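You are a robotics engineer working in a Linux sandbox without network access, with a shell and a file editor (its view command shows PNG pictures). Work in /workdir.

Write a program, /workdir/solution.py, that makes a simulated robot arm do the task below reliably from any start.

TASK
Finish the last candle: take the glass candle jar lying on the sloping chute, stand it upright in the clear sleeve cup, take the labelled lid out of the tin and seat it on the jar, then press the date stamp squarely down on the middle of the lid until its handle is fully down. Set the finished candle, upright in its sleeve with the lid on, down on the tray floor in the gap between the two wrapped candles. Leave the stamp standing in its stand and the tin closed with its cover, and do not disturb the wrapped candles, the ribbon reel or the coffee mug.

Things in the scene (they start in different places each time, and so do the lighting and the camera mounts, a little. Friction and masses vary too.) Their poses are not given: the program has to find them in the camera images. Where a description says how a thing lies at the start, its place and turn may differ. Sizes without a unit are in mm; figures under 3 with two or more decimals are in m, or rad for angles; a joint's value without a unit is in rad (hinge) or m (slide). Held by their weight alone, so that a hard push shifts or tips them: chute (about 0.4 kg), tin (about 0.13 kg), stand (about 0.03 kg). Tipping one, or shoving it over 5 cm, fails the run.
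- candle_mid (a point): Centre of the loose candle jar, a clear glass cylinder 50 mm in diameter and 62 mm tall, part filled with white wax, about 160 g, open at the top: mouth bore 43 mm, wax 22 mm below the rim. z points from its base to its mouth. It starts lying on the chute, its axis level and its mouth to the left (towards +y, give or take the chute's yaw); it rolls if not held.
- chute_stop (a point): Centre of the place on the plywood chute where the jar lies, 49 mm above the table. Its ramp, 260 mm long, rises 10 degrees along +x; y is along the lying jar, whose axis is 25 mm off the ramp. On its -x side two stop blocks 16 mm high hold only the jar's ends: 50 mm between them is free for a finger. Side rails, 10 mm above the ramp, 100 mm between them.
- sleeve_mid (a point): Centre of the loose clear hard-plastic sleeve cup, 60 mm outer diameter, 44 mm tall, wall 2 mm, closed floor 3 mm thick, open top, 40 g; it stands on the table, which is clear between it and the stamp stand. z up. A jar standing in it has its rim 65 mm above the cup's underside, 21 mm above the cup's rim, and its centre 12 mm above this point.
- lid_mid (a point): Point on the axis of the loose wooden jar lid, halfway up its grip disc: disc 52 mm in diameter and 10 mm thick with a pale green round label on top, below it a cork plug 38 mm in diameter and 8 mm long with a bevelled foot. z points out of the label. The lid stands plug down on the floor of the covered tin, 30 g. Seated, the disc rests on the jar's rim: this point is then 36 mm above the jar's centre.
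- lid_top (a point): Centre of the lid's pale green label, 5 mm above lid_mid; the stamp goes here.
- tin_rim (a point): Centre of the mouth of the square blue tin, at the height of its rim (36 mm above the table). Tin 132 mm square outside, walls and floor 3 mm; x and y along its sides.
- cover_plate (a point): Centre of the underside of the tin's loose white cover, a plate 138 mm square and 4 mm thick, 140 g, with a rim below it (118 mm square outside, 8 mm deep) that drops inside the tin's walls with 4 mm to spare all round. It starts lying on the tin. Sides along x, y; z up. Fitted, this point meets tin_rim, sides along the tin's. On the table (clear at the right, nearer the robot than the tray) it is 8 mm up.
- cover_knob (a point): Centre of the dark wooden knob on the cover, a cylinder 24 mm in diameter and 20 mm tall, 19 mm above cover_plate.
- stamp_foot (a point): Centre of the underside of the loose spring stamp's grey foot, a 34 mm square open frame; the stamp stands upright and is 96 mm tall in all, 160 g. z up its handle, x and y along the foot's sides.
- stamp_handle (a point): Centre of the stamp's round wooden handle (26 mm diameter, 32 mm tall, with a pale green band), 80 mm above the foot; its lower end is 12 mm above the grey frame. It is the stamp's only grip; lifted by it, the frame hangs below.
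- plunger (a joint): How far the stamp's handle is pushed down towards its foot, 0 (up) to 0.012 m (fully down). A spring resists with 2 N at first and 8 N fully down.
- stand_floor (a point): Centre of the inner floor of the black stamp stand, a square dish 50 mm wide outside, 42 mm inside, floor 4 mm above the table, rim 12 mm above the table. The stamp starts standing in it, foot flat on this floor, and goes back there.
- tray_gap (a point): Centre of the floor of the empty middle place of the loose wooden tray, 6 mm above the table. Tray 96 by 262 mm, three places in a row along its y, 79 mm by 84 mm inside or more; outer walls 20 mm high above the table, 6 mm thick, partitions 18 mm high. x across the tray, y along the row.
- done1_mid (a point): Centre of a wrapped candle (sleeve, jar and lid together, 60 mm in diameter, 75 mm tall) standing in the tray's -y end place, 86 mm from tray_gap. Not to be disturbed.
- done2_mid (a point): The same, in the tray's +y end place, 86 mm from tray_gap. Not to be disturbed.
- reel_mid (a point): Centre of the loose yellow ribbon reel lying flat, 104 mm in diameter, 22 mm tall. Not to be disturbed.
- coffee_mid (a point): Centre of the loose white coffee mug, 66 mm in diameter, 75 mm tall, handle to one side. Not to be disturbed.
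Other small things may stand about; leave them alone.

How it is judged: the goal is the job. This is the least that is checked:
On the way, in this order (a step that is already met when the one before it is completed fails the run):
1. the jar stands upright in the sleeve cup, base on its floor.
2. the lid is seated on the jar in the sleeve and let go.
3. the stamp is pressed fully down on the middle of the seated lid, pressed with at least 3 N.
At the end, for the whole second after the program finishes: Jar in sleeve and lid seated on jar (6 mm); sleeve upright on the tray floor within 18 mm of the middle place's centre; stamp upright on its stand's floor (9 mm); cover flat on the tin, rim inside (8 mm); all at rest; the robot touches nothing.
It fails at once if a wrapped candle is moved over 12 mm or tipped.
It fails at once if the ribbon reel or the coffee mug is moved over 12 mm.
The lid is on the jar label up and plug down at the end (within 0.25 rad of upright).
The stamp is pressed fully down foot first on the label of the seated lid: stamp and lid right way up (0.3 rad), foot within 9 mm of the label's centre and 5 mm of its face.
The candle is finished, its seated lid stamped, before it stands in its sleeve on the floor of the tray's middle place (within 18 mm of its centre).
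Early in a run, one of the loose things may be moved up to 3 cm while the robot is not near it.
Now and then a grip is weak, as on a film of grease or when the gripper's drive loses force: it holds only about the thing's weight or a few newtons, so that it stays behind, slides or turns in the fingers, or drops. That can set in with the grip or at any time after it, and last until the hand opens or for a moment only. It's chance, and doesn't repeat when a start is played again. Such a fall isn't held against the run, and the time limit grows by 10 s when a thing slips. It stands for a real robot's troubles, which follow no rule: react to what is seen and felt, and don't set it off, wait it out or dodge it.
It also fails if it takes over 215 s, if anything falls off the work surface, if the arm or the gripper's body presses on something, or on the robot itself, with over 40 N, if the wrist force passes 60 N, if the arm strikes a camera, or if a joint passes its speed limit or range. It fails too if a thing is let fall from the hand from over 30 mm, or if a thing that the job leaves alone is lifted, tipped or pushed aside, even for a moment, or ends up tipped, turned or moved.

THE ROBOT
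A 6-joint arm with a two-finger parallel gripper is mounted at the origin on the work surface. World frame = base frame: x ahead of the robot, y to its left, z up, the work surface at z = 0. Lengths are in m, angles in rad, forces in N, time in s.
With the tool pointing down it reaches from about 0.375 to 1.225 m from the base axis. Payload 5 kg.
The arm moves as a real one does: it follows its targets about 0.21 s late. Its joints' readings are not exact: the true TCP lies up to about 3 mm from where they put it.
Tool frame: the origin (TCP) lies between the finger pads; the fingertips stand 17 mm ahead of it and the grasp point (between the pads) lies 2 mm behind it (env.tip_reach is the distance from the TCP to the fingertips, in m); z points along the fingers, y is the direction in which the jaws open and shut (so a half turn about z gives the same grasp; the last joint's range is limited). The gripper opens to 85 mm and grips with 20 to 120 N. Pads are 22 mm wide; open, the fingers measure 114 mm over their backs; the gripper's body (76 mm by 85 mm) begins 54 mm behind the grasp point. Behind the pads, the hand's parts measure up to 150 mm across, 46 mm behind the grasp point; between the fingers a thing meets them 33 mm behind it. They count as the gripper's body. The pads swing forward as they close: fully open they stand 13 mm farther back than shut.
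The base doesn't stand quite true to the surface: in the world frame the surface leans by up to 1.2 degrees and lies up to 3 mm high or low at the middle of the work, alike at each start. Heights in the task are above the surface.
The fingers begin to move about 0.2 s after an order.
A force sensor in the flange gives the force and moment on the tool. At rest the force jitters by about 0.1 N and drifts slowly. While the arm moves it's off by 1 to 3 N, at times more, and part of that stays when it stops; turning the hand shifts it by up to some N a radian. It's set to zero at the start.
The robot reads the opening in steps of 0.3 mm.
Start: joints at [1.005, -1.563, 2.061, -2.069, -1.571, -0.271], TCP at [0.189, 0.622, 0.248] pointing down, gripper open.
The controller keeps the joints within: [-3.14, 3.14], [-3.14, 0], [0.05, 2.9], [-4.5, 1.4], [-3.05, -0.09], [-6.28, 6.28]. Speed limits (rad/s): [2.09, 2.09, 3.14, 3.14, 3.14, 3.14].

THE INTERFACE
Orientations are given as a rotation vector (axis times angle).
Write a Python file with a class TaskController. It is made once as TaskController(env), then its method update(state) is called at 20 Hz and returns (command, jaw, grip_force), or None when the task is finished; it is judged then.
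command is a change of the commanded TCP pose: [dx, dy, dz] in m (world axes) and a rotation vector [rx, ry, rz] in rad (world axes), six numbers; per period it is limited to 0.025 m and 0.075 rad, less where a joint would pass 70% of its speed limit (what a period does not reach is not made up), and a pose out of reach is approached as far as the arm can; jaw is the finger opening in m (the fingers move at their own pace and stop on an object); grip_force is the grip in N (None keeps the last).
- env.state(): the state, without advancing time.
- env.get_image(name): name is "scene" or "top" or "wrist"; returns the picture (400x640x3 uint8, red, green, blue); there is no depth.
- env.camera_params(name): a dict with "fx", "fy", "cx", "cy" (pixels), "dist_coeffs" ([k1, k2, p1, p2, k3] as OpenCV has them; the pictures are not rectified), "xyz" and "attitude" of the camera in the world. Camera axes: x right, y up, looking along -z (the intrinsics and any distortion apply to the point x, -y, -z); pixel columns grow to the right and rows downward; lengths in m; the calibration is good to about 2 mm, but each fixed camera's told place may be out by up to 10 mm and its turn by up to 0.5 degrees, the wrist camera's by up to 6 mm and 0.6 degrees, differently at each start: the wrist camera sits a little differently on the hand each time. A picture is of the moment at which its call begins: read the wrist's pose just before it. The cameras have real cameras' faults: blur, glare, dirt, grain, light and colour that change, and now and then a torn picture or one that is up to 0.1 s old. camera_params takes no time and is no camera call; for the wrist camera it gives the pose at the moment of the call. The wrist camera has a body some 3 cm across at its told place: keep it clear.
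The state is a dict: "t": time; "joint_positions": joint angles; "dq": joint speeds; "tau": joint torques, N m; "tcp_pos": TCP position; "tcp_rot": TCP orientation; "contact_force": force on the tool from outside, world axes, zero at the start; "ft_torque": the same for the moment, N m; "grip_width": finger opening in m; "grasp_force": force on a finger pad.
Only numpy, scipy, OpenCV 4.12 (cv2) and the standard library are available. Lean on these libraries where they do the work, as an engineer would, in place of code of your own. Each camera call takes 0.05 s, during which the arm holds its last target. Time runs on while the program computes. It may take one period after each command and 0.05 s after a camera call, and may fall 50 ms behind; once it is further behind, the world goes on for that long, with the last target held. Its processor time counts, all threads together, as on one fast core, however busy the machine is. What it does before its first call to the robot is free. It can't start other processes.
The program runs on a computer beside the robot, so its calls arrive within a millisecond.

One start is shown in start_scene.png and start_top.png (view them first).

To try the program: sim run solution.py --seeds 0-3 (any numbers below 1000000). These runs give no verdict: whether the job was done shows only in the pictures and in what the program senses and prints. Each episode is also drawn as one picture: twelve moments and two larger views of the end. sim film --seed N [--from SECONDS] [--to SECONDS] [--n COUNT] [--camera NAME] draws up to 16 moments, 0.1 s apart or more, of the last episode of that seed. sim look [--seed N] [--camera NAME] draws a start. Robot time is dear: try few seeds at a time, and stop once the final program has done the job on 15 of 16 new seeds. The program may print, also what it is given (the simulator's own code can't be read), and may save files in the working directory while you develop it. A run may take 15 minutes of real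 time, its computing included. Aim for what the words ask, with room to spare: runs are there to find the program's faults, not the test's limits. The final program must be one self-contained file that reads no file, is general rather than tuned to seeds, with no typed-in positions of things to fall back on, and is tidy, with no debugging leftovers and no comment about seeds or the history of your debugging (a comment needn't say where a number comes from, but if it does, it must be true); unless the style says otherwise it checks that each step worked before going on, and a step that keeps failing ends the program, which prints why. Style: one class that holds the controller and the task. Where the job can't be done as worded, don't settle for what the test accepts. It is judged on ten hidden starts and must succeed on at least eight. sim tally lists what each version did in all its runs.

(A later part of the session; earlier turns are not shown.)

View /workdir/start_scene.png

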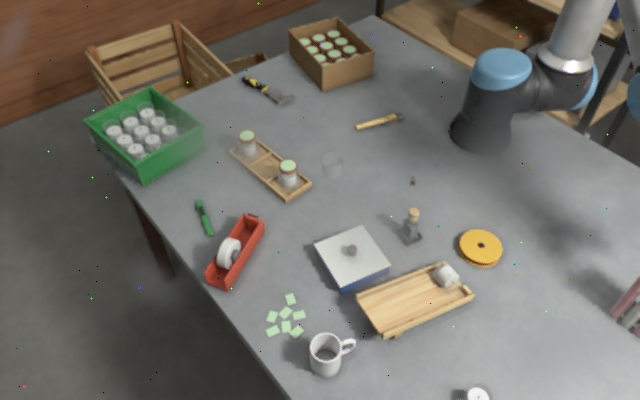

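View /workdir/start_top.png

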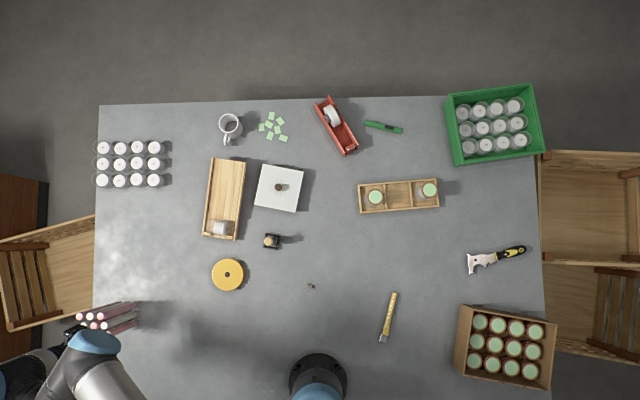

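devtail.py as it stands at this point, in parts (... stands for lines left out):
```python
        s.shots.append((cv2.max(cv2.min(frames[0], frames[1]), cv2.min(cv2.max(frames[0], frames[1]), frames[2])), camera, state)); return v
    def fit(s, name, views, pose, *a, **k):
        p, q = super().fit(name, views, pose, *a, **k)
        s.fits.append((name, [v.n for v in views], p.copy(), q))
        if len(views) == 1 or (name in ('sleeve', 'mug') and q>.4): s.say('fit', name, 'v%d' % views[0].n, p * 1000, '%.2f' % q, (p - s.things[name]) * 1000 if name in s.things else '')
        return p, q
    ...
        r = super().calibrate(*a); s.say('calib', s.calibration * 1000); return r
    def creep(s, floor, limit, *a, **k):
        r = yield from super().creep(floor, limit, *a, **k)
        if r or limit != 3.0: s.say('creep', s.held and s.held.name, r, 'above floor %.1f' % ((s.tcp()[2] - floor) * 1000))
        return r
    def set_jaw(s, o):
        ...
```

```bash
cd /workdir; cat > mm.py <<'E'
import sys,subprocess,cv2,numpy as np
rows=[]
for a in sys.argv[1:]:
    i,l=a.split(':');subprocess.run(['python3','rv.py',i,l]);rows.append(cv2.imread('m.png'))
cv2.imwrite('m.png',np.vstack(rows))
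E
python3 mm.py 418095:[7,0,6] 432918:[7,0,6] 445479:[10,13,23] 419951:[1,2,20]; python3 rv.py 419951 log 67.5 70
```

View /workdir/m.png

```text
67.50 [697.   86.5  25.5 785.4   0.    0. ] [-0.1  0.   3.1] [-0.3  2.5 -0.2] [ 8.4  5.9 -1.6] w 64.1 f 0.0 None
67.55 [697.   86.5  25.5 785.4   0.    0. ] [-0.1  0.   1.9] [-0.4  2.2  0.2] [7.5 4.2 1. ] w 64.1 f 0.0 None
67.60 [697.   86.5  25.5 785.4   0.    0. ] [-0.1  0.   1.2] [-0.5  2.1  0.5] [ 6.9  6.4 -0.6] w 64.1 f 0.0 None
67.65 [697.   86.5  25.5 785.4   0.    0. ] [-0.1  0.   0.7] [-0.4  2.5  0.5] [ 9.9  5.7 -1.3] w 64.1 f 0.0 None
67.70 [697.   86.5  25.5 785.4   0.    0. ] [-0.   0.   0.4] [-0.3  2.3  0.4] [ 8.   4.7 -1.8] w 64.1 f 0.0 None
67.75 [697.   86.5  25.5 785.4   0.    0. ] [-0.   0.   0.3] [-0.4  2.3  0.3] [ 8.6  5.  -0.4] w 64.1 f 0.0 None
67.80 [697.   86.5  25.5 785.4   0.    0. ] [-0.   0.   0.2] [-0.2  2.3  0.4] [ 9.4  4.9 -1.3] w 64.1 f 0.0 None
67.85 [697.   86.5  25.5 785.4   0.    0. ] [-0.   0.   0.1] [-0.2  2.3  0.6] [ 7.6  4.4 -0.2] w 64.1 f 0.0 None
67.90 [697.   86.5  25.5 785.4   0.    0. ] [-0.   0.   0.1] [-0.2  2.5  0.2] [ 7.3  4.2 -0.1] w 58.2 f 0.0 None
67.95 [697.   86.5  25.5 785.4   0.    0. ] [-0. -0.  0.] [-3.4  3.  14.5] [24.4 80.1 -0.5] w 50.9 f 15.1 None
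68.00 [697.   86.5  25.5 785.4   0.    0. ] [-0.  0.  0.] [-1.2  2.6  5.3] [14.3 38.3 -1.9] w 50.3 f 19.9 None
68.05 [697.   86.5  25.5 785.4   0.    0. ] [ 0.2 -0.   0.2] [-1.6  2.5  5.7] [15.2 43.9 -1.6] w 50.3 f 19.8 None
68.10 [697.   86.5  25.5 785.4   0.    0. ] [ 0.2 -0.   0.3] [-1.6  2.3  5.6] [15.8 43.6 -2.1] w 50.3 f 19.8 None
68.15 [697.   86.5  25.5 785.4   0.    0. ] [ 0.2 -0.   0.3] [-1.7  2.5  5.5] [15.3 43.4 -0.4] w 50.3 f 19.8 None
68.20 [697.   86.5  25.5 785.4   0.    0. ] [ 0.2 -0.   0.3] [-1.7  2.5  5.4] [14.  43.7 -1.8] w 50.3 f 19.8 lid
68.25 [697.   86.5  25.5 785.4   0.    0. ] [ 0.2 -0.   0.3] [-1.6  2.7  5.7] [14.6 44.5 -1.1] w 50.3 f 19.8 lid
68.30 [697.   86.5  25.5 785.4   0.    0. ] [ 0.2 -0.   0.3] [-1.6  2.6  5.7] [15.6 44.3 -1.1] w 50.3 f 19.8 lid
68.35 [697.   86.5  25.5 785.4   0.    0. ] [ 0.2 -0.   0.3] [-1.8  2.4  5.8] [15.4 42.4 -2.3] w 50.3 f 19.8 lid
68.55 [697.   86.5  25.5 785.4   0.    0. ] [ 0.2 -0.   0.3] [-0.   2.7  0.3] [10.   4.3 -0.9] w 51.4 f 3.3 lid
68.60 [697.   86.5  27.  785.4   0.    0. ] [-0.   0.  -1.5] [0.2 2.4 0.2] [10.2  4.6 -0.5] w 51.4 f 3.0 lid
68.65 [697.   86.5  31.2 785.4   0.    0. ] [-0.   0.  -5.7] [-0.1  2.6 -0.1] [ 7.9  5.9 -0.2] w 51.4 f 2.9 lid
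68.70 [697.   86.5  37.5 785.4   0.    0. ] [ -0.    0.  -11.9] [-0.4  2.7 -0.6] [10.3  3.7 -0.7] w 51.4 f 2.8 lid
68.75 [697.   86.5  45.5 785.4   0.    0. ] [ -0.1   0.  -19.3] [-0.2  2.3 -0.8] [ 9.4  4.2 -2.5] w 51.4 f 2.3 lid
68.80 [697.   86.5  54.5 785.4   0.    0. ] [ -0.2   0.  -26.7] [-0.2  1.9 -1.3] [7.7 3.6 0.9] w 51.4 f 1.4 lid
68.85 [697.   86.5  64.  785.4   0.    0. ] [ -0.2   0.  -33.2] [-0.5  2.2 -1.6] [8.1 4.4 0.1] w 49.4 f 0.0 lid
68.90 [697.   86.5  73.5 785.4   0.    0. ] [ -0.2   0.  -38.1] [-1.1  2.2 -1.7] [ 9.5  5.5 -0.5] w 41.7 f 0.0 lid
```

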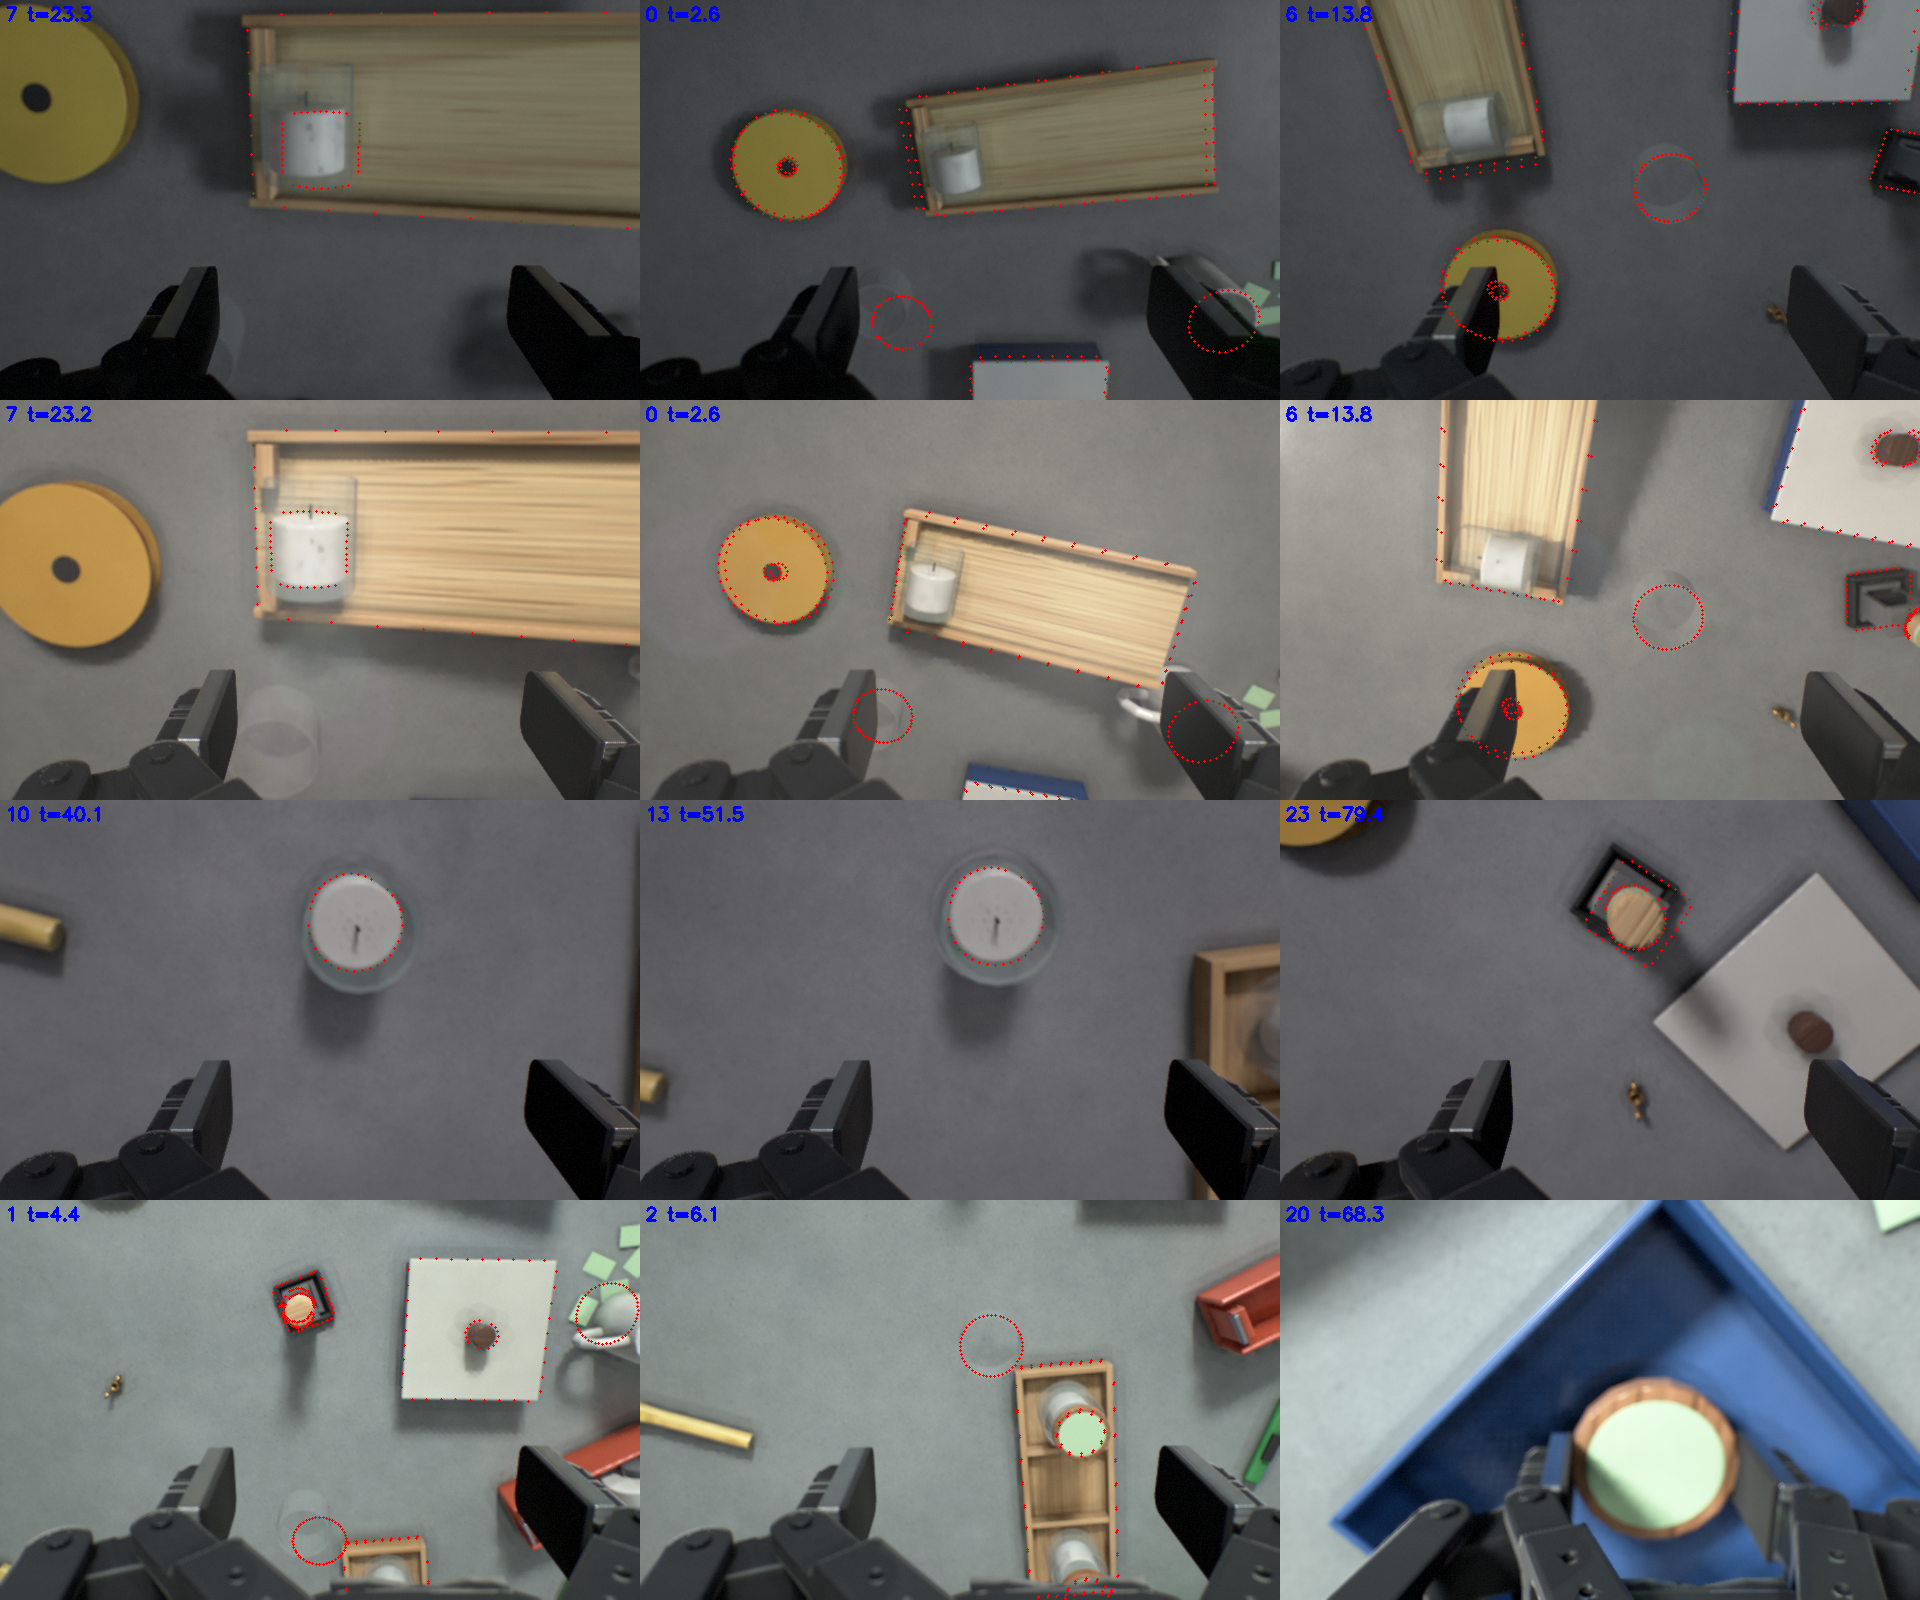

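```bash
cd /workdir; cat > t_front.py <<'E'

def _run(s):
    yield from s.move(s.hand + [0, 0, 0.08, 0, 0, 0])
    yield from s.survey()
    r = []
    for h, d in ((-QUARTER, .3), (-QUARTER, .2), (QUARTER, .2), (QUARTER, .3)):
        r.append(place((yield from s.locate('stamp', h, d))))
    print('OFFSET (along, left) near', np.round((r[2] - r[1]) / 2j * 1000, 2), 'far', np.round((r[3] - r[0]) / 2j * 1000, 2))
TaskController.run = _run
E
sed -i 's/0.0062, 0.0425, 0.004/0.009, 0.0425, 0.004/' solution.py; mkdir -p old; cp runs/* old/; ./go.sh 5-7 t_front.py | grep -E 'seed.*ran|calib|OFFSET|Stop|Err|id'
cat > o3.py <<'E'
from rv import *
import solution
for i in ['440752','445479','419951','418095','432918']:
    t,shots,log,fits=load(i)
    for n,vs,p,q in fits:
        if n in('jar','lying jar','lid','stamp','sleeve','cover','tin') and len(vs)==1:
            v=view(shots[vs[0]]);cam=t.camera_pose(v);o=[]
            for part in MODELS[n]:
                px,no=(a[0] for a in t.trace(v,cam,part,p));e,c=t.find_edges(v,part,px,no,5);d=((e-px)*no.conj()).real*(cam[1][2]-p[2]-part.top.mean())/489*1000
                o+=[np.median(d.reshape(4,9),1)] if n=='lying jar' else [round(float(np.mean(d[c].clip(-2,2))),2)]
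            print(i,n,o)
    # in-hand patches
    held=[(k,[l for l in log if l[0]['t']>=s[2]['t']-.06][0][4]) for k,s in enumerate(shots)];ref=None
    for k,h in held:
        if not h: ref=None;continue
        v=view(shots[k]);f=t.features(v,MODELS['stand'][0],2)
        tilt,o=t.table_frame(t.calibration);tcp=tilt.inv().apply(v.tcp-o);c=t.project(v,t.camera_pose(v),place(tcp),tcp[2]);r0,c0=int(c.imag),int(c.real);w=int(GRIPS[h].width*1300)
        if ref is None: ref=f[r0-120:r0+40,c0-w:c0+w];continue
        m=cv2.matchTemplate(f[r0-160:r0+60,c0-w-12:c0+w+12],ref,cv2.TM_CCOEFF_NORMED);_,b,_,loc=cv2.minMaxLoc(m);print('   PATCH',h,'%.2f'%b,loc[0]-12,loc[1]-40)
E
python3 o3.py
```

```text
seed 5: ran (27.77 s, 2.57 s of it while the program computed)
    id 430235
    14.1 calib [ -0.4   0.9  -6.5  -1.8   5.7   0.9 -12.5 -15.9 -11.1]
    OFFSET (along, left) near (0.84+0.4j) far (0.8+0.08j)
seed 6: ran (27.22 s, 1.97 s of it while the program computed)
    id 455568
    14.1 calib [  2.8   2.7   1.7  -2.1  -0.1   6.2 -15.5  -9.8  -8.4]
    OFFSET (along, left) near (0.95+0.22j) far (0.78-0.22j)
seed 7: ran (27.72 s, 2.47 s of it while the program computed)
    id 414057
    14.1 calib [  5.5  -3.4   3.1   2.3   1.1   3.2 -15.4 -13.5  -9.9]
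    OFFSET (along, left) near (1.04+0.46j) far (0.59+0.22j)
440752 lying jar [array([-0.3, -0.6, -0.3, -0.6])]
440752 sleeve [-0.03]
440752 jar [-0.51]
440752 jar [-0.54]
440752 cover [0.27, -0.9]
440752 tin [-0.16]
440752 lid [0.89, -0.01]
440752 lid [0.85, -0.08]
440752 lid [0.29, -0.91]
440752 stamp [-0.47]
440752 stamp [-0.51]
440752 tin [-0.38]
440752 cover [-0.22, -1.01]
440752 cover [0.13, -0.91]
440752 lid [0.3, -0.88]
440752 lid [0.35, -0.83]
   PATCH jar 0.92 0 -1
   PATCH cover 0.94 -1 0
   PATCH lid 0.40 -3 2
   PATCH stamp 0.91 0 0
   PATCH cover 0.94 0 -1
   PATCH sleeve 0.43 -1 -2
445479 lying jar [array([-0.7, -0.8, -1.8, -0.1])]
445479 sleeve [-0.14]
445479 jar [-0.89]
445479 jar [-0.78]
445479 cover [-0.11, -0.7]
445479 tin [-0.49]
445479 lid [0.45, 0.07]
445479 lid [0.46, -0.06]
445479 lid [0.22, -0.86]
445479 stamp [-0.45]
   PATCH jar 0.92 0 0
   PATCH cover 0.98 0 0
   PATCH lid 0.40 0 0
   PATCH stamp 0.87 0 0
419951 lying jar [array([-1.8, -0.1, -1. , -0.9])]
419951 sleeve [-0.22]
419951 jar [-0.8]
419951 jar [-0.87]
419951 cover [-0.39, -0.53]
419951 tin [-0.74]
419951 lid [0.45, 0.05]
419951 lid [0.52, -0.03]
   PATCH jar 0.86 0 0
   PATCH cover 0.95 0 0
418095 lying jar [array([ 0.3,  1.3, -1.8, -2.5])]
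432918 lying jar [array([-1.1, -0.9, -2. , -0.2])]
```

```bash
cd /workdir; python3 - <<'E'
s=open('solution.py').read()
def between(a,b): return s[s.index(a):s.index(b)]
def rep(a,b,n=1):
    global s
    assert s.count(a)>=1,a
    s=s.replace(a,b)
rep("0.009, 0.0425, 0.004","0.008, 0.0425, 0.004")
rep(between("# What each thing looks like","class TaskController"),'''# What each thing looks like. The jar is seen by its wax, the lid by its label, the stamp by its handle.
# A lying thing's x runs from its base to its top.
MODELS = {
    "chute": [box(0.127, 0.056, 0.033, 0.018, "warm", BRIGHT, 0.094, np.tan(RAMP))],
    "tray": [box(0.048, 0.131, 0.020, 0.0, "warm", BRIGHT),
             circle(0.0213, 0.081, 0.081, "green", BRIGHT, 0.086j, 12),
             circle(0.0213, 0.081, 0.081, "green", BRIGHT, -0.086j, 12)],
    "cover": [box(0.069, 0.069, 0.012, 0.008, "grey", BRIGHT),
              circle(0.0115, 0.037, 0.017, "grey", DARK, count=16)],
    "tin": [box(0.066, 0.066, 0.036, 0.0, "warm", DARK)],
    "reel": [circle(0.052, 0.022, 0.020, "warm", BRIGHT), circle(0.008, 0.022, 0.022, "grey", DARK, count=12)],
    "mug": [circle(0.0315, 0.075, 0.075, "grey", RIDGE)],
    "stand": [box(0.025, 0.025, 0.012, 0.0, "grey", DARK)],
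    "stamp": [circle(0.0125, 0.096, 0.064, "warm", BRIGHT)],
    "sleeve": [circle(0.029, 0.044, 0.044, "grey", RIDGE, count=48)],
    "lid": [circle(0.0213, 0.018, 0.018, "green", BRIGHT), circle(0.0255, 0.018, 0.008, "warm", BRIGHT, count=24)],
    "candle": [circle(0.0213, 0.075, 0.075, "green", BRIGHT), circle(0.0255, 0.075, 0.065, "warm", BRIGHT, count=24)],
    "jar": [circle(0.0202, 0.040, 0.006, "blue", BRIGHT)],
    "lying jar": [lying_cylinder(0.0202, -0.024, 0.008, 0.025, "blue", BRIGHT),
                  lying_cylinder(0.025, -0.031, 0.031, 0.025, "warm", DARK),
                  outline(np.linspace(0.011, 0.015, 8) + 0j, 1j, 0.025, 0.025, "shade", RIDGE)],
    "lying stamp": [lying_cylinder(0.0125, 0.016, 0.048, 0.017, "warm", BRIGHT),
                    box(0.026, 0.017, 0.034, 0.0, "grey", DARK, -0.022)],
}

# The room each thing takes, as rounded boxes: (centre, half x, half y, rounding, height).
SOLIDS = {
    "chute": [(0.003, 0.037, 0.057, 0, 0.040), (0.085, 0.045, 0.057, 0, 0.058), (0.177, 0.047, 0.062, 0, 0.075)],
    "tray": [(0, 0.048, 0.131, 0, 0.020), (0.086j, 0, 0, 0.033, 0.081), (-0.086j, 0, 0, 0.033, 0.081)],
    "cover": [(0, 0.069, 0.069, 0, 0.012), (0, 0, 0, 0.012, 0.037)],
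    "tin": [(0.0645, 0.0015, 0.066, 0, 0.036), (-0.0645, 0.0015, 0.066, 0, 0.036),
            (0.0645j, 0.066, 0.0015, 0, 0.036), (-0.0645j, 0.066, 0.0015, 0, 0.036)],
    "reel": [(0, 0, 0, 0.052, 0.022)],
    "mug": [(0, 0, 0, 0.068, 0.075)],
    "stand": [(0, 0.025, 0.025, 0, 0.012)],
    "stamp": [(0, 0, 0, 0.024, 0.052), (0, 0, 0, 0.014, 0.096)],
    "sleeve": [(0, 0, 0, 0.030, 0.044)],
    "lid": [(0, 0, 0, 0.026, 0.018)],
    "candle": [(0, 0, 0, 0.030, 0.075)],
    "jar": [(0, 0, 0, 0.025, 0.062)],
    "lying jar": [(0, 0.031, 0.025, 0, 0.050)],
    "lying stamp": [(0, 0.048, 0.017, 0, 0.034)],
}

# How each thing is gripped: height of the TCP above its underside, its width, the jaw opening,
# the force, and the picture channel in which to watch it for sliding.
GRIPS = {name: SimpleNamespace(height=h, width=w, opening=o, force=f, channel=c) for name, (h, w, o, f, c) in {
    "lying jar": (0.029, 0.049, 0.072, 35, "grey"),
    "lying stamp": (0.023, 0.025, 0.050, 60, "grey"),
    "jar": (0.059, 0.049, 0.068, 25, "grey"),
    "cover": (0.033, 0.023, 0.050, 35, "grey"),
    "lid": (0.0225, 0.051, 0.064, 20, "green"),
    "stamp": (0.088, 0.025, 0.050, 50, "grey"),
    "candle": (0.0455, 0.059, 0.080, 40, "green"),
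}.items()}

# Gripping a lying thing to stand it up: how far the grip is beyond its middle, from its base, and above its axis.
SWINGS = {"jar": (0.012, 0.043, 0.004), "stamp": (0.036, 0.084, 0.006)}

# Where one thing rests in or on another: its height above the other's underside, the depth
# of the opening it goes into, and how far off centre it can be there.
SEATS = {pair: SimpleNamespace(height=h, depth=d, play=p) for pair, (h, d, p) in {
    ("lying jar", "chute"): (0.024, 0.0, 0.022),
    ("jar", "sleeve"): (0.003, 0.041, 0.006),
    ("lid", "tin"): (0.003, 0.0, 0.050),
    ("lid", "jar"): (0.054, 0.008, 0.004),
    ("cover", "tin"): (0.028, 0.008, 0.005),
    ("stamp", "stand"): (0.004, 0.008, 0.006),
    ("stamp", "lid"): (0.018, 0.0, 0.020),
    ("candle", "tray"): (0.006, 0.014, 0.012),
}.items()}


''')
rep('''        self.clutter = None
        self.held = None
''','''        self.doubtful = set()               # things that may not be where they are believed to be
        self.clutter = None
        self.held = None
        self.opening = OPEN                 # how far to open the jaws to let go
        self.tries = 0
''')
rep(between("    def attempt(self","    def survey(self"),'''    def attempt(self, step):
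        """Run a step; after a setback, free the hand, look again and take the step up from there."""
        title = step.__name__.replace("_", " ")
        for self.tries in range(TRIES):
            try:
                if self.tries:
                    yield from self.recover()
                return (yield from step())
            except RuntimeError as why:
                print(f"{self.state['t']:.0f} s, {title}: {why}")
        raise RuntimeError(f"'{title}' failed {TRIES} times")

''')
rep('''        views = []
        for pose in SWEEP:
            yield from self.move([*pose, 0, 0])
            views.append((yield from self.photograph()))
        self.things = things = {}
''','''        views = yield from self.sweep()
        self.things = things = {}
''')
rep('''        things["stand"] = self.search("stand", views, self.grid(things["stamp"], 0.006, 0.003, 0, square), 0.003)[0]
''','''        things["stand"] = self.search("stand", views, self.grid(things["stamp"], 0.003, 0.003, 0, square), 0.003)[0]
        things["stamp"][3] = things["stand"][3]
''')
rep(between("    def put_jar_in_sleeve(self","    # ------------------------------------------------------------------ moving"),'''    def put_jar_in_sleeve(self):
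        if "lying jar" in self.things:
            yield from self.stand_up("jar")
        if self.seated("jar", "sleeve"):
            return
        heading = self.best_heading("jar", self.things["jar"], self.things["sleeve"])
        yield from self.locate("sleeve", heading)
        yield from self.locate("jar", heading)
        yield from self.pick("jar", heading)
        yield from self.put_in("sleeve", heading)

    def open_tin(self):
        heading = self.hand[3]
        cover = yield from self.locate("cover", heading, 0.32, turn=True)
        if not self.tries:
            self.things["tin"] = cover * [1, 1, 0, 1]
        if cover[2] > 0 or abs(place(cover) - place(self.things["tin"])) < 0.15:
            heading = self.best_heading("cover", cover)
            parked = self.parking_place("cover", cover)
            yield from self.pick("cover", heading)
            yield from self.put(parked, heading)
            self.doubtful.discard("cover")
        tin = yield from self.locate("tin", heading, 0.30, turn=True)
        self.things["lid"] = tin + [0, 0, SEATS["lid", "tin"].height, 0]

    def seat_lid(self):
        if self.seated("lid", "jar"):
            return
        if not self.seated("jar", "sleeve"):
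            yield from self.put_jar_in_sleeve()
        if self.tries and abs(place(self.things["lid"]) - place(self.things["jar"])) > 0.03:
            yield from self.locate("jar", self.hand[3])
        seat = self.seat("lid", "jar")
        lid = yield from self.locate("lid", self.best_heading("lid", self.things["lid"], seat))
        heading = self.best_heading("lid", lid, seat)
        yield from self.pick("lid", heading)
        yield from self.put_in("jar", heading)

    def stamp_lid(self):
        if self.tries and not self.seated("stamp", "lid"):
            yield from self.locate("lid", self.hand[3])
            yield from self.seat_lid()
        label = self.seat("stamp", "lid")
        heading = yield from self.fetch_stamp(label)
        target, slide = yield from self.hover(label, heading)
        require(slide is None, "the stamp has shifted in the fingers")
        yield from self.press(label, target[2])

    def return_stamp(self):
        if not self.held:
            if self.seated("stamp", "stand"):
                return
            if abs(place(self.things["stamp" if "stamp" in self.things else "lying stamp"])
                   - place(self.things["stand"])) > 0.05:
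                yield from self.locate("stand", self.hand[3], turn=True)
            yield from self.fetch_stamp(self.seat("stamp", "stand"))
        heading = self.hand[3]
        yield from self.put_in("stand", heading + wrap(self.things["stand"][3] - self.held.turn - heading, QUARTER))

    def fetch_stamp(self, destination):
        if "lying stamp" in self.things:
            yield from self.stand_up("stamp")
        heading = self.best_heading("stamp", self.things["stamp"], destination)
        in_stand = self.seated("stamp", "stand")
        stamp = yield from self.locate("stamp", heading)
        if in_stand:
            poses = self.grid(stamp, 0.002, 0.002, 0, stamp[3] + np.arange(-0.5, 0.51, 0.05))
            stamp[3] = self.search("stand", [self.view], poses, 0.002)[0][3]
            self.things["stand"] = stamp * [1, 1, 0, 1]
        yield from self.pick("stamp", heading)
        return heading

    def close_tin(self):
        if self.seated("cover", "tin") and abs(wrap(self.things["cover"][3] - self.things["tin"][3], QUARTER)) < 0.08:
            return
        if abs(place(self.things["cover"]) - place(self.things["tin"])) > 0.13:
            yield from self.locate("tin", self.hand[3], 0.30, turn=True)
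        heading = self.best_heading("cover", self.things["cover"], self.seat("cover", "tin"))
        cover = yield from self.locate("cover", heading, 0.32, turn=True)
        yield from self.pick("cover", heading)
        yield from self.put_in("tin", heading + wrap(self.things["tin"][3] - cover[3], QUARTER))

    def put_candle_in_tray(self):
        if "candle" in self.things and self.seated("candle", "tray"):
            return
        tray = yield from self.locate("tray", self.hand[3], 0.36, turn=True)
        if "candle" not in self.things:
            yield from self.seat_lid()
            yield from self.locate("lid", self.best_heading("candle", self.things["sleeve"]))
            require(self.seated("lid", "jar"), "the lid is no longer on the jar")
            self.things["candle"] = self.things.pop("lid") * [1, 1, 0, 1]
            del self.things["jar"], self.things["sleeve"]
        yield from self.pick("candle", self.best_heading("candle", self.things["candle"]))
        yield from self.put_in("tray", tray[3] + QUARTER)

    def recover(self):
        if self.held and self.held.airborne:
            name = self.held.name
            if name.startswith("lying"):
                yield from self.set_upright(name.split()[1])
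            else:
                spot = self.parking_place(name, np.r_[self.hand[:3], self.hand[3] + self.held.turn])
                yield from self.put(spot, self.hand[3])
        yield from self.release()
        for name in sorted(self.doubtful):
            yield from self.hunt(name)

    def seat(self, name, holder):
        return self.things[holder] + [0, 0, SEATS[name, holder].height, 0]

    def seated(self, name, holder):
        if name not in self.things or holder not in self.things:
            return False
        offset = self.things[name] - self.seat(name, holder)
        return abs(place(offset)) < SEATS[name, holder].play and abs(offset[2]) < 0.004

    # ------------------------------------------------------------------ handling

    def stand_up(self, name):
        """Grip a lying thing with the hand leaning 45 degrees and swing the hand through 90."""
        lying = "lying " + name
        grasp = yield from self.leaning_grasp(name)
        if grasp is None:
            # Its top points where the arm cannot go, so it is first laid down facing left.
            pose = self.things[lying]
            if name == "jar":
                spot = self.seat(lying, "chute") + pose_at(0.002 * np.exp(1j * self.things["chute"][3]), 0, QUARTER)
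            else:
                spot = self.parking_place(lying, np.r_[pose[:3], QUARTER])
            heading = QUARTER + wrap(pose[3] - QUARTER)
            yield from self.pick(lying, heading, SWINGS[name][0] if name == "stamp" else 0.0)
            yield from self.put(spot, spot[3])
            grasp = yield from self.leaning_grasp(name)
            require(grasp is not None, f"there is no room to grip the {lying}")
        yield from self.grasp(lying, grasp)
        yield from self.set_upright(name)

    def leaning_grasp(self, name):
        """Measure the lying thing. Gives the hand pose that grips it from its top end, if there is room."""
        lying, roll = "lying " + name, 0.0
        if name == "jar" and self.seated(lying, "chute") and np.sin(self.things[lying][3] - self.things["chute"][3]) > 0.9:
            chute = yield from self.locate("chute", self.things[lying][3], 0.27, turn=True)
            axis, roll = 1j * np.exp(1j * chute[3]), -RAMP
            poses = np.array([self.seat(lying, "chute") + pose_at(shift * axis, 0, QUARTER)
                              for shift in np.arange(-0.021, 0.022, 0.001)])
            scores = self.score(lying, [self.view], poses, 0.002)
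            self.things[lying] = pose = poses[scores.argmax()]
            self.doubtful.add(name)
            require(scores.max() > 0.25, "cannot see the jar on the chute")
        else:
            pose = yield from self.locate(lying, self.hand[3], turn=True)
        heading = QUARTER + wrap(pose[3] - QUARTER)
        axis = np.exp(1j * heading)
        grasp = pose_at(place(pose) + SWINGS[name][0] * axis, pose[2] + GRIPS[lying].height, heading, roll, QUARTER / 2)
        wrist = place(grasp) + 0.19 * axis
        room = self.clearance(grasp[None], GRIPS[lying].opening, ignore=(lying, "chute") if roll else (lying,))[0]
        return grasp if abs(wrist) > NEAREST_REACH and room > 0.004 else None

    def set_upright(self, name):
        _, height, above_axis = SWINGS[name]
        self.held.hang, self.held.footprint = height + 0.005, 0.8 * height * np.exp(1j * np.arange(6))
        target = self.standing_place(self.held.name, height)
        yield from self.carry(target + [0, 0, 0.018, 0, 0, 0])
        turned = (yield from self.measure_slide()) is not None
        self.things[name] = pose_at(place(target) + above_axis * np.exp(1j * target[3]), 0, target[3])
        if turned:
            yield from self.lower(height + 0.012, 0.026)
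        else:
            yield from self.lower(height, height - 0.005)
        yield from self.release()
        require(not turned, f"the {name} turned in the fingers")

    def pick(self, name, heading, offset=0.0):
        pose = self.things[name]
        xy = place(pose) + offset * np.exp(1j * heading)
        yield from self.grasp(name, pose_at(xy, pose[2] + GRIPS[name].height, heading, 0, 0))

    def grasp(self, name, grasp):
        grip = GRIPS[name]
        self.jaw = self.opening = grip.opening
        self.grip_force = grip.force
        self.doubtful.add(name.split()[-1])
        yield from self.travel(np.r_[grasp[:2], self.safe_height(), grasp[3:]])
        yield from self.settle(0.002)
        yield from self.move(grasp, speed=0.15, guard=10)
        yield from self.settle(0.0005, guard=10)
        yield from self.set_jaw(0.0)
        view = yield from self.photograph(frames=1)
        width = self.state["grip_width"]
        require(abs(width - grip.width) < 0.004, f"the fingers closed to {width * 1000:.0f} mm on the {name}")
        require(self.state["grasp_force"] > 0.5 * grip.force, f"the grip on the {name} is weak")
        pose = self.things.pop(name)
        self.held = SimpleNamespace(
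            name=name, width=width, hang=grip.height, turn=pose[3] - grasp[3], view=view, airborne=True,
            footprint=(self.footprint(name, pose[3]) + place(pose) - place(grasp)) * np.exp(-1j * grasp[3]))

    def hover(self, pose, heading, depth=0.0):
        """Bring the held thing to just above `pose`. Gives the hand pose that sets it there, and its slide."""
        target = pose_at(place(pose), pose[2] + self.held.hang, heading, 0, 0)
        yield from self.carry(target + [0, 0, depth + CARRY_MARGIN, 0, 0, 0])
        return target, (yield from self.measure_slide())

    def put(self, pose, heading, depth=0.0):
        """Set the held thing down at `pose`, which lies `depth` deep in an opening."""
        target, slide = yield from self.hover(pose, heading, depth)
        height = target[2] + (slide or 0.0)
        if depth:
            yield from self.approach(height + depth + 0.003)
            require(not (yield from self.creep(height + depth - 0.002, 3.0)), f"the {self.held.name} met the rim")
        self.things[self.held.name] = np.r_[pose[:3], heading + self.held.turn]
        yield from self.lower(height, target[2] - 0.004)
        yield from self.release()

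    def put_in(self, holder, heading):
        """Seat the held thing in its holder, then look to see that it is there."""
        name = self.held.name
        yield from self.put(self.seat(name, holder), heading, SEATS[name, holder].depth)
        yield from self.locate(name, heading, 0.32 if name == "cover" else 0.22, turn=name == "cover")
        self.doubtful.add(name)
        require(self.seated(name, holder), f"the {name} is not seated in the {holder}")
        self.doubtful.discard(name)

    def approach(self, height):
        if self.hand[2] > height + 0.001:
            yield from self.move(np.r_[self.hand[:2], height, self.hand[3:]], speed=0.045, guard=6)
            yield from self.settle(0.0006, guard=6)

    def lower(self, height, floor):
        """Go down until the held thing stands, which is expected with the TCP at `height`."""
        self.held.airborne = False
        yield from self.approach(height + 0.003)
        yield from self.creep(floor, 2.5)

    def press(self, label, height):
        """Push the stamp's handle down to its stop; the foot is expected to land with the TCP at `height`."""
        yield from self.approach(height + 0.003)
        self.held.airborne = False
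        self.things["stamp"] = np.r_[label[:3], self.hand[3] + self.held.turn]
        require((yield from self.creep(height - 0.005, 2.0)), "the stamp's foot did not bear on the lid")
        landed = self.tcp()[2]
        stopped = yield from self.creep(landed - STROKE - 0.003, 13.0, relax=-0.0004)
        yield from self.wait(0.4)
        stroke = landed - self.tcp()[2]
        firm = self.state["grasp_force"] > 0.5 * self.grip_force
        yield from self.move(np.r_[self.hand[:2], landed, self.hand[3:]], speed=0.04)
        require(stopped and firm and stroke > STROKE - 0.0025, "the handle did not reach its stop")
        self.held.airborne = True
        del self.things["stamp"]

    def release(self):
        self.held = None
        yield from self.set_jaw(self.opening)
        yield from self.rise()

''')
rep('''            self.halt()
            raise RuntimeError(f"the {self.held.name} slipped out of the fingers")
''','''            name, yaw, self.held = self.held.name, self.hand[3] + self.held.turn, None
            self.things.setdefault(name, np.r_[self.tcp()[:2], 0, yaw])
            self.hand = np.r_[self.hand[:2], max(self.hand[2], self.tcp()[2] + 0.003), self.hand[3:]]
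            raise RuntimeError(f"the {name} slipped out of the fingers")
''')
rep('''    def move(self, target, speed=0.45, guard=None):
        """A smooth straight move; `speed` is the peak."""
        start, change = self.hand, np.asarray(target, float) - self.hand
        distance, angle = np.linalg.norm(change[:3]), np.linalg.norm(change[3:])
        duration = max(1.5 * distance / speed, 1.5 * angle / 1.25, np.sqrt(6 * distance / 1.5))
        steps, rest_force = int(np.ceil(duration / PERIOD)), self.state["contact_force"]
        for share in np.linspace(0, 1, steps + 1)[1:]:
            self.hand = start + change * share ** 2 * (3 - 2 * share)
            yield from self.tick(guard, rest_force)
''','''    def path(self, target, shares, bend=0j):
        """Hand poses on the way to `target`, along a parabola whose middle is `bend` off the straight line."""
        shares = shares[:, None]
        return self.hand + (target - self.hand) * shares + 4 * shares * (1 - shares) * pose_at(bend, 0, 0, 0, 0)

    def move(self, target, speed=0.45, guard=None, bend=0j):
        """A smooth move; `speed` is the peak."""
        distance = np.linalg.norm(np.diff(self.path(target, np.linspace(0, 1, 9), bend)[:, :3], axis=0), axis=1).sum()
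        angle = np.linalg.norm((target - self.hand)[3:])
        duration = max(1.5 * distance / speed, 1.5 * angle / 1.2, np.sqrt(6 * distance / 1.5))
        times, rest_force = np.linspace(0, 1, int(np.ceil(duration / PERIOD)) + 1)[1:], self.state["contact_force"]
        for self.hand in self.path(target, times ** 2 * (3 - 2 * times), bend):
            yield from self.tick(guard, rest_force)
''')
rep(between("    def carry(self","    # ------------------------------------------------------------------ choosing"),'''    def carry(self, target):
        """Take the held thing to `target`, low, and around tall things where that is a short way."""
        across = 1j * np.exp(1j * np.angle(place(target - self.hand)))
        bends = (across * (np.arange(-0.12, 0.13, 0.03)[:, None] + 1j * np.array([-0.05, 0, 0.05]))).ravel()
        paths = np.array([self.path(target, np.linspace(0, 1, 21), bend) for bend in bends])
        heights = self.carrying_height(paths.reshape(-1, 6)).reshape(len(bends), -1).max(axis=1).clip(target[2])
        reach = np.hypot(paths[..., 0], paths[..., 1]).min(axis=1)
        best = np.argmin(heights + 0.15 * abs(bends) + 10 * (NEAREST_REACH - reach).clip(0))
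        yield from self.move(np.r_[self.hand[:2], heights[best], self.hand[3:]], speed=0.2)
        yield from self.settle(0.008)
        yield from self.move(np.r_[target[:2], heights[best], target[3:]], speed=0.3, bend=bends[best])
        if heights[best] > target[2] + 0.001:
            yield from self.settle(0.003)
        yield from self.move(target, speed=0.2)

''')
rep(between("    def gap(self","    def free_room(self"),'''    def solids(self, xy, ignore=()):
        """For each known solid, the distance across the table from the places to it, and its top."""
        for name, pose in self.things.items():
            if name not in ignore:
                local = (xy - place(pose)) * np.exp(-1j * pose[3])
                for centre, half_x, half_y, rounding, height in SOLIDS[name]:
                    dx, dy = abs(local.real - centre.real) - half_x, abs(local.imag - centre.imag) - half_y
                    outside = np.sqrt(dx.clip(0) ** 2 + dy.clip(0) ** 2)
                    yield outside + np.maximum(dx, dy).clip(None, 0) - rounding, pose[2] + height

    def gap(self, xy, z, ignore=()):
        """Distance from points to the nearest known thing."""
        return np.min([np.maximum(beside, z - top) for beside, top in self.solids(xy, ignore)], axis=0)

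    @staticmethod
    def footprint(name, yaw):
        _, half_x, half_y, rounding, _ = SOLIDS[name][0]
        if rounding:
            return np.r_[0, rounding * np.exp(2j * np.pi * np.arange(8) / 8)]
        return (np.linspace(-half_x, half_x, 6)[:, None] + 1j * np.linspace(-half_y, half_y, 6)).ravel() * np.exp(1j * yaw)

    @staticmethod
    def hand_points(hands, opening):
        """Places and heights of points on the hand's hull, one row for each hand pose."""
        half = opening / 2
        rings = ((0.011, half + 0.015, 0.014), (0.013, half + 0.017, -0.015), (0.019, half + 0.033, -0.045),
                 (0.038, 0.043, -0.056), (0.038, 0.043, -0.100), (0.050, 0.050, -0.170))
        points = [(sx * x, sy * y, z) for x, y, z in rings for sx in (-1, 1) for sy in (-1, 0, 1)]
        points += [(x, y, -0.107) for x in (0.050, 0.092) for y in (-0.040, 0.004)]      # the camera
        rotations = (Rotation.from_euler("ZXY", hands[:, 3:]) * TOOL_DOWN).as_matrix()
        x, y, z = np.einsum("mij,nj->imn", rotations, points) + hands.T[:3, :, None]
        return x + 1j * y, z

    def clearance(self, hands, opening, ignore=()):
        return self.gap(*self.hand_points(hands, opening), ignore).min(axis=1)

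    def carrying_height(self, hands):
        """The TCP height at which the hand and its load clear everything, for each hand pose."""
        hull, z = self.hand_points(hands, self.held.width)
        load = hands[:, :1] + 1j * hands[:, 1:2] + self.held.footprint * np.exp(1j * hands[:, 3:4])
        xy = np.hstack([hull, load])
        below = np.hstack([hands[:, 2:3] - z, np.full(load.shape, self.held.hang)])
        ground = np.where(self.free_room(xy) < 0.008, 0.018, 0.0)
        for beside, top in self.solids(xy):
            ground = np.maximum(ground, np.where(beside < CARRY_MARGIN, top, 0.0))
        return (ground + below).max(axis=1) + CARRY_MARGIN

    def best_heading(self, name, *poses):
        """The heading, near the present one, that leaves the open hand room to grip the thing at all the poses."""
        headings, grip = np.radians(np.arange(-60, 150, 7.5)), GRIPS[name]
        room = np.full(len(headings), 0.015)
        for pose in poses:
            hands = np.array([[*pose[:2], pose[2] + grip.height, heading, 0, 0] for heading in headings])
            stack = [other for other in GRIPS.keys() | {"sleeve"}
                     if other in self.things and abs(place(self.things[other] - pose)) < 0.012]
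            room = np.minimum(room, self.clearance(hands, grip.opening, ignore=stack + [name]))
        return headings[np.argmax(room - 0.002 * abs(headings - self.hand[3]))]

''')
rep('heading = self.best_heading(("cover", pose_at(spot, -0.016, 0)))','heading = self.best_heading("cover", pose_at(spot, self.env.tip_reach - GRIPS["cover"].height, 0))')
rep(between("    def table_places(self","    def search_open_table(self"),'''    def table_places(self, step):
        poses = self.grid(*WORK_AREA, step)
        xy = poses[:, 0] + 1j * poses[:, 1]
        return xy[(abs(xy) > NEAREST_REACH + 0.03) & (abs(xy) < 0.72)]

    def free_places(self, near):
        """Places with room for the fingers, the nearest first."""
        xy = self.table_places(0.015)
        room = np.minimum(self.gap(xy, 0.0), self.free_room(xy[None])[0] + 0.015)
        room[abs(xy - place(self.things["tin"])) < 0.07] = 0
        return xy[np.argsort(abs(xy - near) - 5 * room.clip(None, 0.07))]

    def standing_place(self, name, height):
        """A leaning hand pose that stands the held thing on free table, near where it is wanted."""
        near = place(self.things["sleeve"]) * 0.7 + place(self.hand) * 0.3
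        hands = np.array([pose_at(spot, height, np.angle(spot) + turn, 0, -QUARTER / 2)
                          for spot in self.free_places(near)[:60] for turn in np.radians(np.arange(80, 200, 15))])
        xy = hands[:, 0] + 1j * hands[:, 1]
        room = np.minimum(self.clearance(hands, GRIPS[name].opening), self.gap(xy, 0.0) - 0.045)
        cost = abs(xy - near) + 0.05 * abs(hands[:, 3] - self.hand[3]) - 20 * room.clip(None, 0.025)
        return hands[np.argmin(cost)]

    def parking_place(self, name, pose):
        """A pose on free table for a thing, as near as may be to `pose`."""
        xy = self.table_places(0.01)
        xy = xy[abs(xy - place(self.things["tin"])) > 0.1]
        points = xy[:, None] + self.footprint(name, pose[3])
        elbow_room = 0.01 if name == "cover" else 0.03
        room = np.minimum(self.gap(points, 0.0) - elbow_room, self.free_room(points)).min(axis=1)
        return pose_at(xy[np.argmin(abs(xy - place(pose)) - 30 * room.clip(None, 0.025))], 0, pose[3])

    # ------------------------------------------------------------------ looking

    def photograph(self, frames=3):
        yield from self.settle()
        camera, state = self.env.camera_params("wrist"), self.env.state()
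        self.view = self.make_view([self.env.get_image("wrist") for _ in range(frames)], camera, state)
        yield from self.tick()
        return self.view

    def sweep(self):
        self.jaw, views = OPEN, []
        for pose in SWEEP:
            yield from self.travel(np.r_[pose, 0, 0])
            views.append((yield from self.photograph()))
        return views

    def view_of(self, xy, z, heading, distance):
        """A picture from `distance` above a point, which shows clear of the fingers."""
        height = max(z + distance - CAMERA_UP, self.safe_height())
        xy -= (CAMERA_AHEAD - 0.17 * (height + CAMERA_UP - z)) * np.exp(1j * heading)
        yield from self.rise()
        self.jaw = OPEN
        yield from self.move(pose_at(xy * max(1, NEAREST_REACH / abs(xy)), height, heading, 0, 0))
        return (yield from self.photograph())

    def locate(self, name, heading, distance=0.22, turn=False):
        """Measure a thing from close by, within 4 cm of where it is believed to be."""
        pose, base = self.things[name], name.split()[-1]
        step = 0.002 if MODELS[name][0].kind == RIDGE else 0.004
        yaws = pose[3] + np.arange(-0.24, 0.25, 0.06) if turn else [pose[3]]
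        for shift in (0, 0.04j, -0.04j):        # glare or a smudge may spoil one viewpoint
            view = yield from self.view_of(place(pose) + shift * np.exp(1j * heading),
                                           pose[2] + MODELS[name][0].top.mean(), heading, distance + abs(shift) / 2)
            found, agreement = self.search(name, [view], self.grid(pose, 0.04, step, pose[2], yaws), step)
            if agreement > 0.45:
                self.things[name] = found
                self.doubtful.discard(base)
                return found
        if name in GRIPS or name == "sleeve":
            self.doubtful.add(base)
        raise RuntimeError(f"cannot see the {name}")

    def hunt(self, name):
        """Find a thing that may have fallen, and how it lies, first near its last place and then anywhere."""
        forms = [form for form in (name, "lying " + name) if form in MODELS]
        last = next(self.things[form] for form in forms if form in self.things)
        spot, heading = place(last), self.hand[3]
        yield from self.move(np.r_[self.hand[:2], max(self.hand[2], 0.21), self.hand[3:]])
        for everywhere in (False, True):
            if everywhere:
                spot = place(self.best_form(forms, (yield from self.sweep()), *WORK_AREA, last[3])[1])
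            views = []
            for shift in (0.05j, -0.05j):
                views.append((yield from self.view_of(spot + shift * np.exp(1j * heading), 0.03, heading, 0.35)))
            form, pose, agreement = self.best_form(forms, views, (spot.real, spot.imag), 0.14, last[3])
            if agreement > 0.5:
                break
        else:
            raise RuntimeError(f"cannot find the {name}")
        for other in forms:
            self.things.pop(other, None)
        self.things[form] = pose
        self.doubtful.discard(name)
        heights = [self.seat(*pair)[2] for pair in SEATS if pair[0] == form and self.seated(*pair)]
        pose[2] = heights[0] if heights else pose[2] if pose[2] > 0.004 else 0.0

    def best_form(self, forms, views, centre, half_size, yaw):
        """Of the ways a thing may lie, at any height, the one the views show best: (form, pose, agreement)."""
        found = []
        for form in forms:
            turns = np.arange(-3.14, 3.14, 0.35) if form.startswith("lying") else (
                np.arange(-0.8, 0.8, 0.16) if form == "cover" else np.zeros(1))
            step = 0.010 if len(turns) > 1 else 0.004 if form == "sleeve" else 0.007
            levels = (0, 0.025) if len(turns) > 1 else (0,) if form == "sleeve" else np.arange(0, 0.08, 0.015)
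            poses = np.vstack([self.grid(centre, half_size, step, z, yaw + turns) for z in levels])
            xy = poses[:, 0] + 1j * poses[:, 1]
            # The wrapped candles and the cover's knob look like the lid and the stamp.
            tray = self.things["tray"]
            lookalikes = [place(tray) + end * np.exp(1j * tray[3]) for end in (0.086j, -0.086j)]
            lookalikes += [place(self.things[other]) for other in ("mug", "cover") if other != form and other in self.things]
            poses = poses[abs(xy[:, None] - lookalikes).min(axis=1) > 0.025]
            scores = self.score(form, views, poses, step)
            for _ in range(3):
                best = poses[scores.argmax()]
                scores[np.hypot(*(poses[:, :2] - best[:2]).T) < 0.02] = -1
                for flip in (0, np.pi) if form.startswith("lying") else (0,):
                    # Turned end for end about its most striking part, which looks the same either way.
                    pivot = MODELS[form][0].xy.mean() * np.exp(1j * best[3]) * (1 - np.exp(1j * flip))
                    pose, agreement = self.fit(form, views, best + pose_at(pivot, 0, flip), len(turns) > 1, True)
                    if -0.008 < pose[2] < 0.09:
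                        found.append((self.score(form, views, pose[None], 0.002)[0] + agreement, form, pose, agreement))
        require(found, f"cannot find the {forms[0]}")
        return max(found, key=lambda candidate: candidate[0])[1:]

    def measure_slide(self):
        """Compare the held thing with how it looked when gripped. Gives how far it has slid, or None if it has not."""
        view, grip = (yield from self.photograph()), GRIPS[self.held.name]
        tcp, top = self.tcp(), MODELS[self.held.name][0].top.mean() - grip.height
        middle, face, sunk = self.project(view, self.camera_pose(view), place(tcp), tcp[2] + np.array([0, top, top - 0.01]))
        row, column, half = int(middle.imag), int(middle.real), int(1300 * grip.width)
        before, now = (self.features(v, grip.channel, BRIGHT, 2) for v in (self.held.view, view))
        match = cv2.matchTemplate(now[row - 160:row + 60, column - half - 12:column + half + 12],
                                  before[row - 120:row + 40, column - half:column + half], cv2.TM_CCOEFF_NORMED)
        _, likeness, _, (_, shift) = cv2.minMaxLoc(match)
        if likeness > 0.3 and abs(shift - 40) <= 3:
            return None
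        return float(np.clip(0.01 * (shift - 40) / (sunk - face).imag, 0.0, CARRY_MARGIN - 0.003))

''')
rep("def features(view, part, blur)","def features(view, channel, kind, blur)")
rep("key = (part.channel, part.kind == RIDGE, blur)","key = (channel, kind == RIDGE, blur)")
rep("view.channels[part.channel], (0, 0), blur","view.channels[channel], (0, 0), blur")
rep("            if part.kind == RIDGE:\n                layers","            if kind == RIDGE:\n                layers")
rep("self.features(view, part, ","self.features(view, part.channel, part.kind, ")
rep("        clear = np.ones(red.shape",'        channels["shade"] = -channels["grey"]\n        clear = np.ones(red.shape')
rep("RAMP = np.radians(10)\n","RAMP = np.radians(10)\nSTROKE = 0.012                      # of the stamp's handle\nNEAREST_REACH = 0.38\nCARRY_MARGIN = 0.015\nCAMERA_AHEAD, CAMERA_UP = 0.071, 0.127      # from the TCP, roughly\n")
rep("        self.clutter = None\n","        self.clutter = self.view = None\n")
rep('''                trial[free] = values
                return misfit(trial, cameras)

            pose[free], error = robust_solve(residuals, pose[free], 1.0)
''','''                trial[free] = values[1:]        # the first value is how far blur widens the outline
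                return np.r_[misfit(trial, cameras) + values[0], 2 * values[0]]

            values, error = robust_solve(residuals, np.r_[0, pose[free]], 1.0)
            pose[free] = values[1:]
''')
rep("np.sum(abs(error) < 1.8)","np.sum(abs(error[:-1]) < 1.8)")
rep("        return values, error\n","")
open('solution.py','w').write(s)
s=open('devtail.py').read()
s=s.replace("    def calibrate(",'''    def measure_slide(s):
        r = yield from super().measure_slide()
        if r is not None: s.say('SLIDE', s.held.name, r)
        return r
    def best_form(s, *a):
        r = super().best_form(*a); s.say('HUNT v%d' % a[1][0].n, r[0], r[1] * 1000, '%.2f' % r[2]); s.fits.append((r[0], [v.n for v in a[1]], r[1].copy(), 1)); return r
    def calibrate(''').replace("        s.fits.append((name, [v.n for v in views], p.copy(), q))","        if len(views) != 2: s.fits.append((name, [v.n for v in views], p.copy(), q))")
s=s.replace("if r or limit != 3.0:","if r or limit != 3.0:")
open('devtail.py','w').write(s)
E
cat > o4.py <<'E'
from rv import *
import shutil
for i in ['440752','445479','419951','418095','432918']:
    t,shots,log,fits=load(i);v=view(shots[7])
    c=[f for f in fits if f[0]=='chute'][-1][2];c,q=t.search('chute',[v],t.grid(c,.02,.004,0,c[3]+np.array([-.06,0,.06])),.004)
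    ax=1j*np.exp(1j*c[3]);sh=np.arange(-.021,.022,.001);P=np.array([c+pose_at(s*ax,.024,QUARTER) for s in sh]);sc=t.score('lying jar',[v],P,.002)
    p,qq=t.fit('lying jar',[v],P[sc.argmax()],True)
    print(i,q,sh[sc.argmax()],sc.max(),qq,place(p-c)/ax*1000,np.degrees(p[3]-c[3]),(sc[::2]*100).astype(int))
E
python3 o4.py
```

```text
440752 0.8333333333333333 0.002000000000000019 0.7974365907023346 0.9 (2.249150549913789+0.5937425037404093j) 90.17742351601684 [29 32 23 14 10 15 31 45 50 49 54 74 78 53 34 37 28 22 22 25 31 17]
445479 0.8333333333333333 -0.0009999999999999835 0.8634748660257687 0.875 (-0.35257371995934766+0.4248134542499017j) 90.34456770579334 [29 29 23 17 17 34 37 43 48 77 86 77 50 39 36 36 36 36 25 30 44 28]
419951 0.8333333333333333 -0.0019999999999999844 0.8595844867151078 0.8 (-0.6337109077135379-0.263539924535211j) 90.39179732042348 [22 24 15 15 17 34 36 39 49 80 85 77 53 37 29 39 39 44 32 34 40 25]
418095 0.8333333333333333 -0.0029999999999999853 0.6864476034834326 0.7125 (-0.9754353155263086+0.03440714769439337j) 90.40569196343534 [26 31 23 21 25 33 44 54 59 68 58 42 28 26 28 21 23 29 30 35 31 17]
432918 0.8333333333333333 1.734723475976807e-17 0.7541720738286758 0.8375 (1.4154374001956647+0.4529313985525256j) 90.49646910562191 [23 27 30 27 20 27 34 45 56 62 73 75 67 51 32 29 22 30 36 42 45 32]
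```

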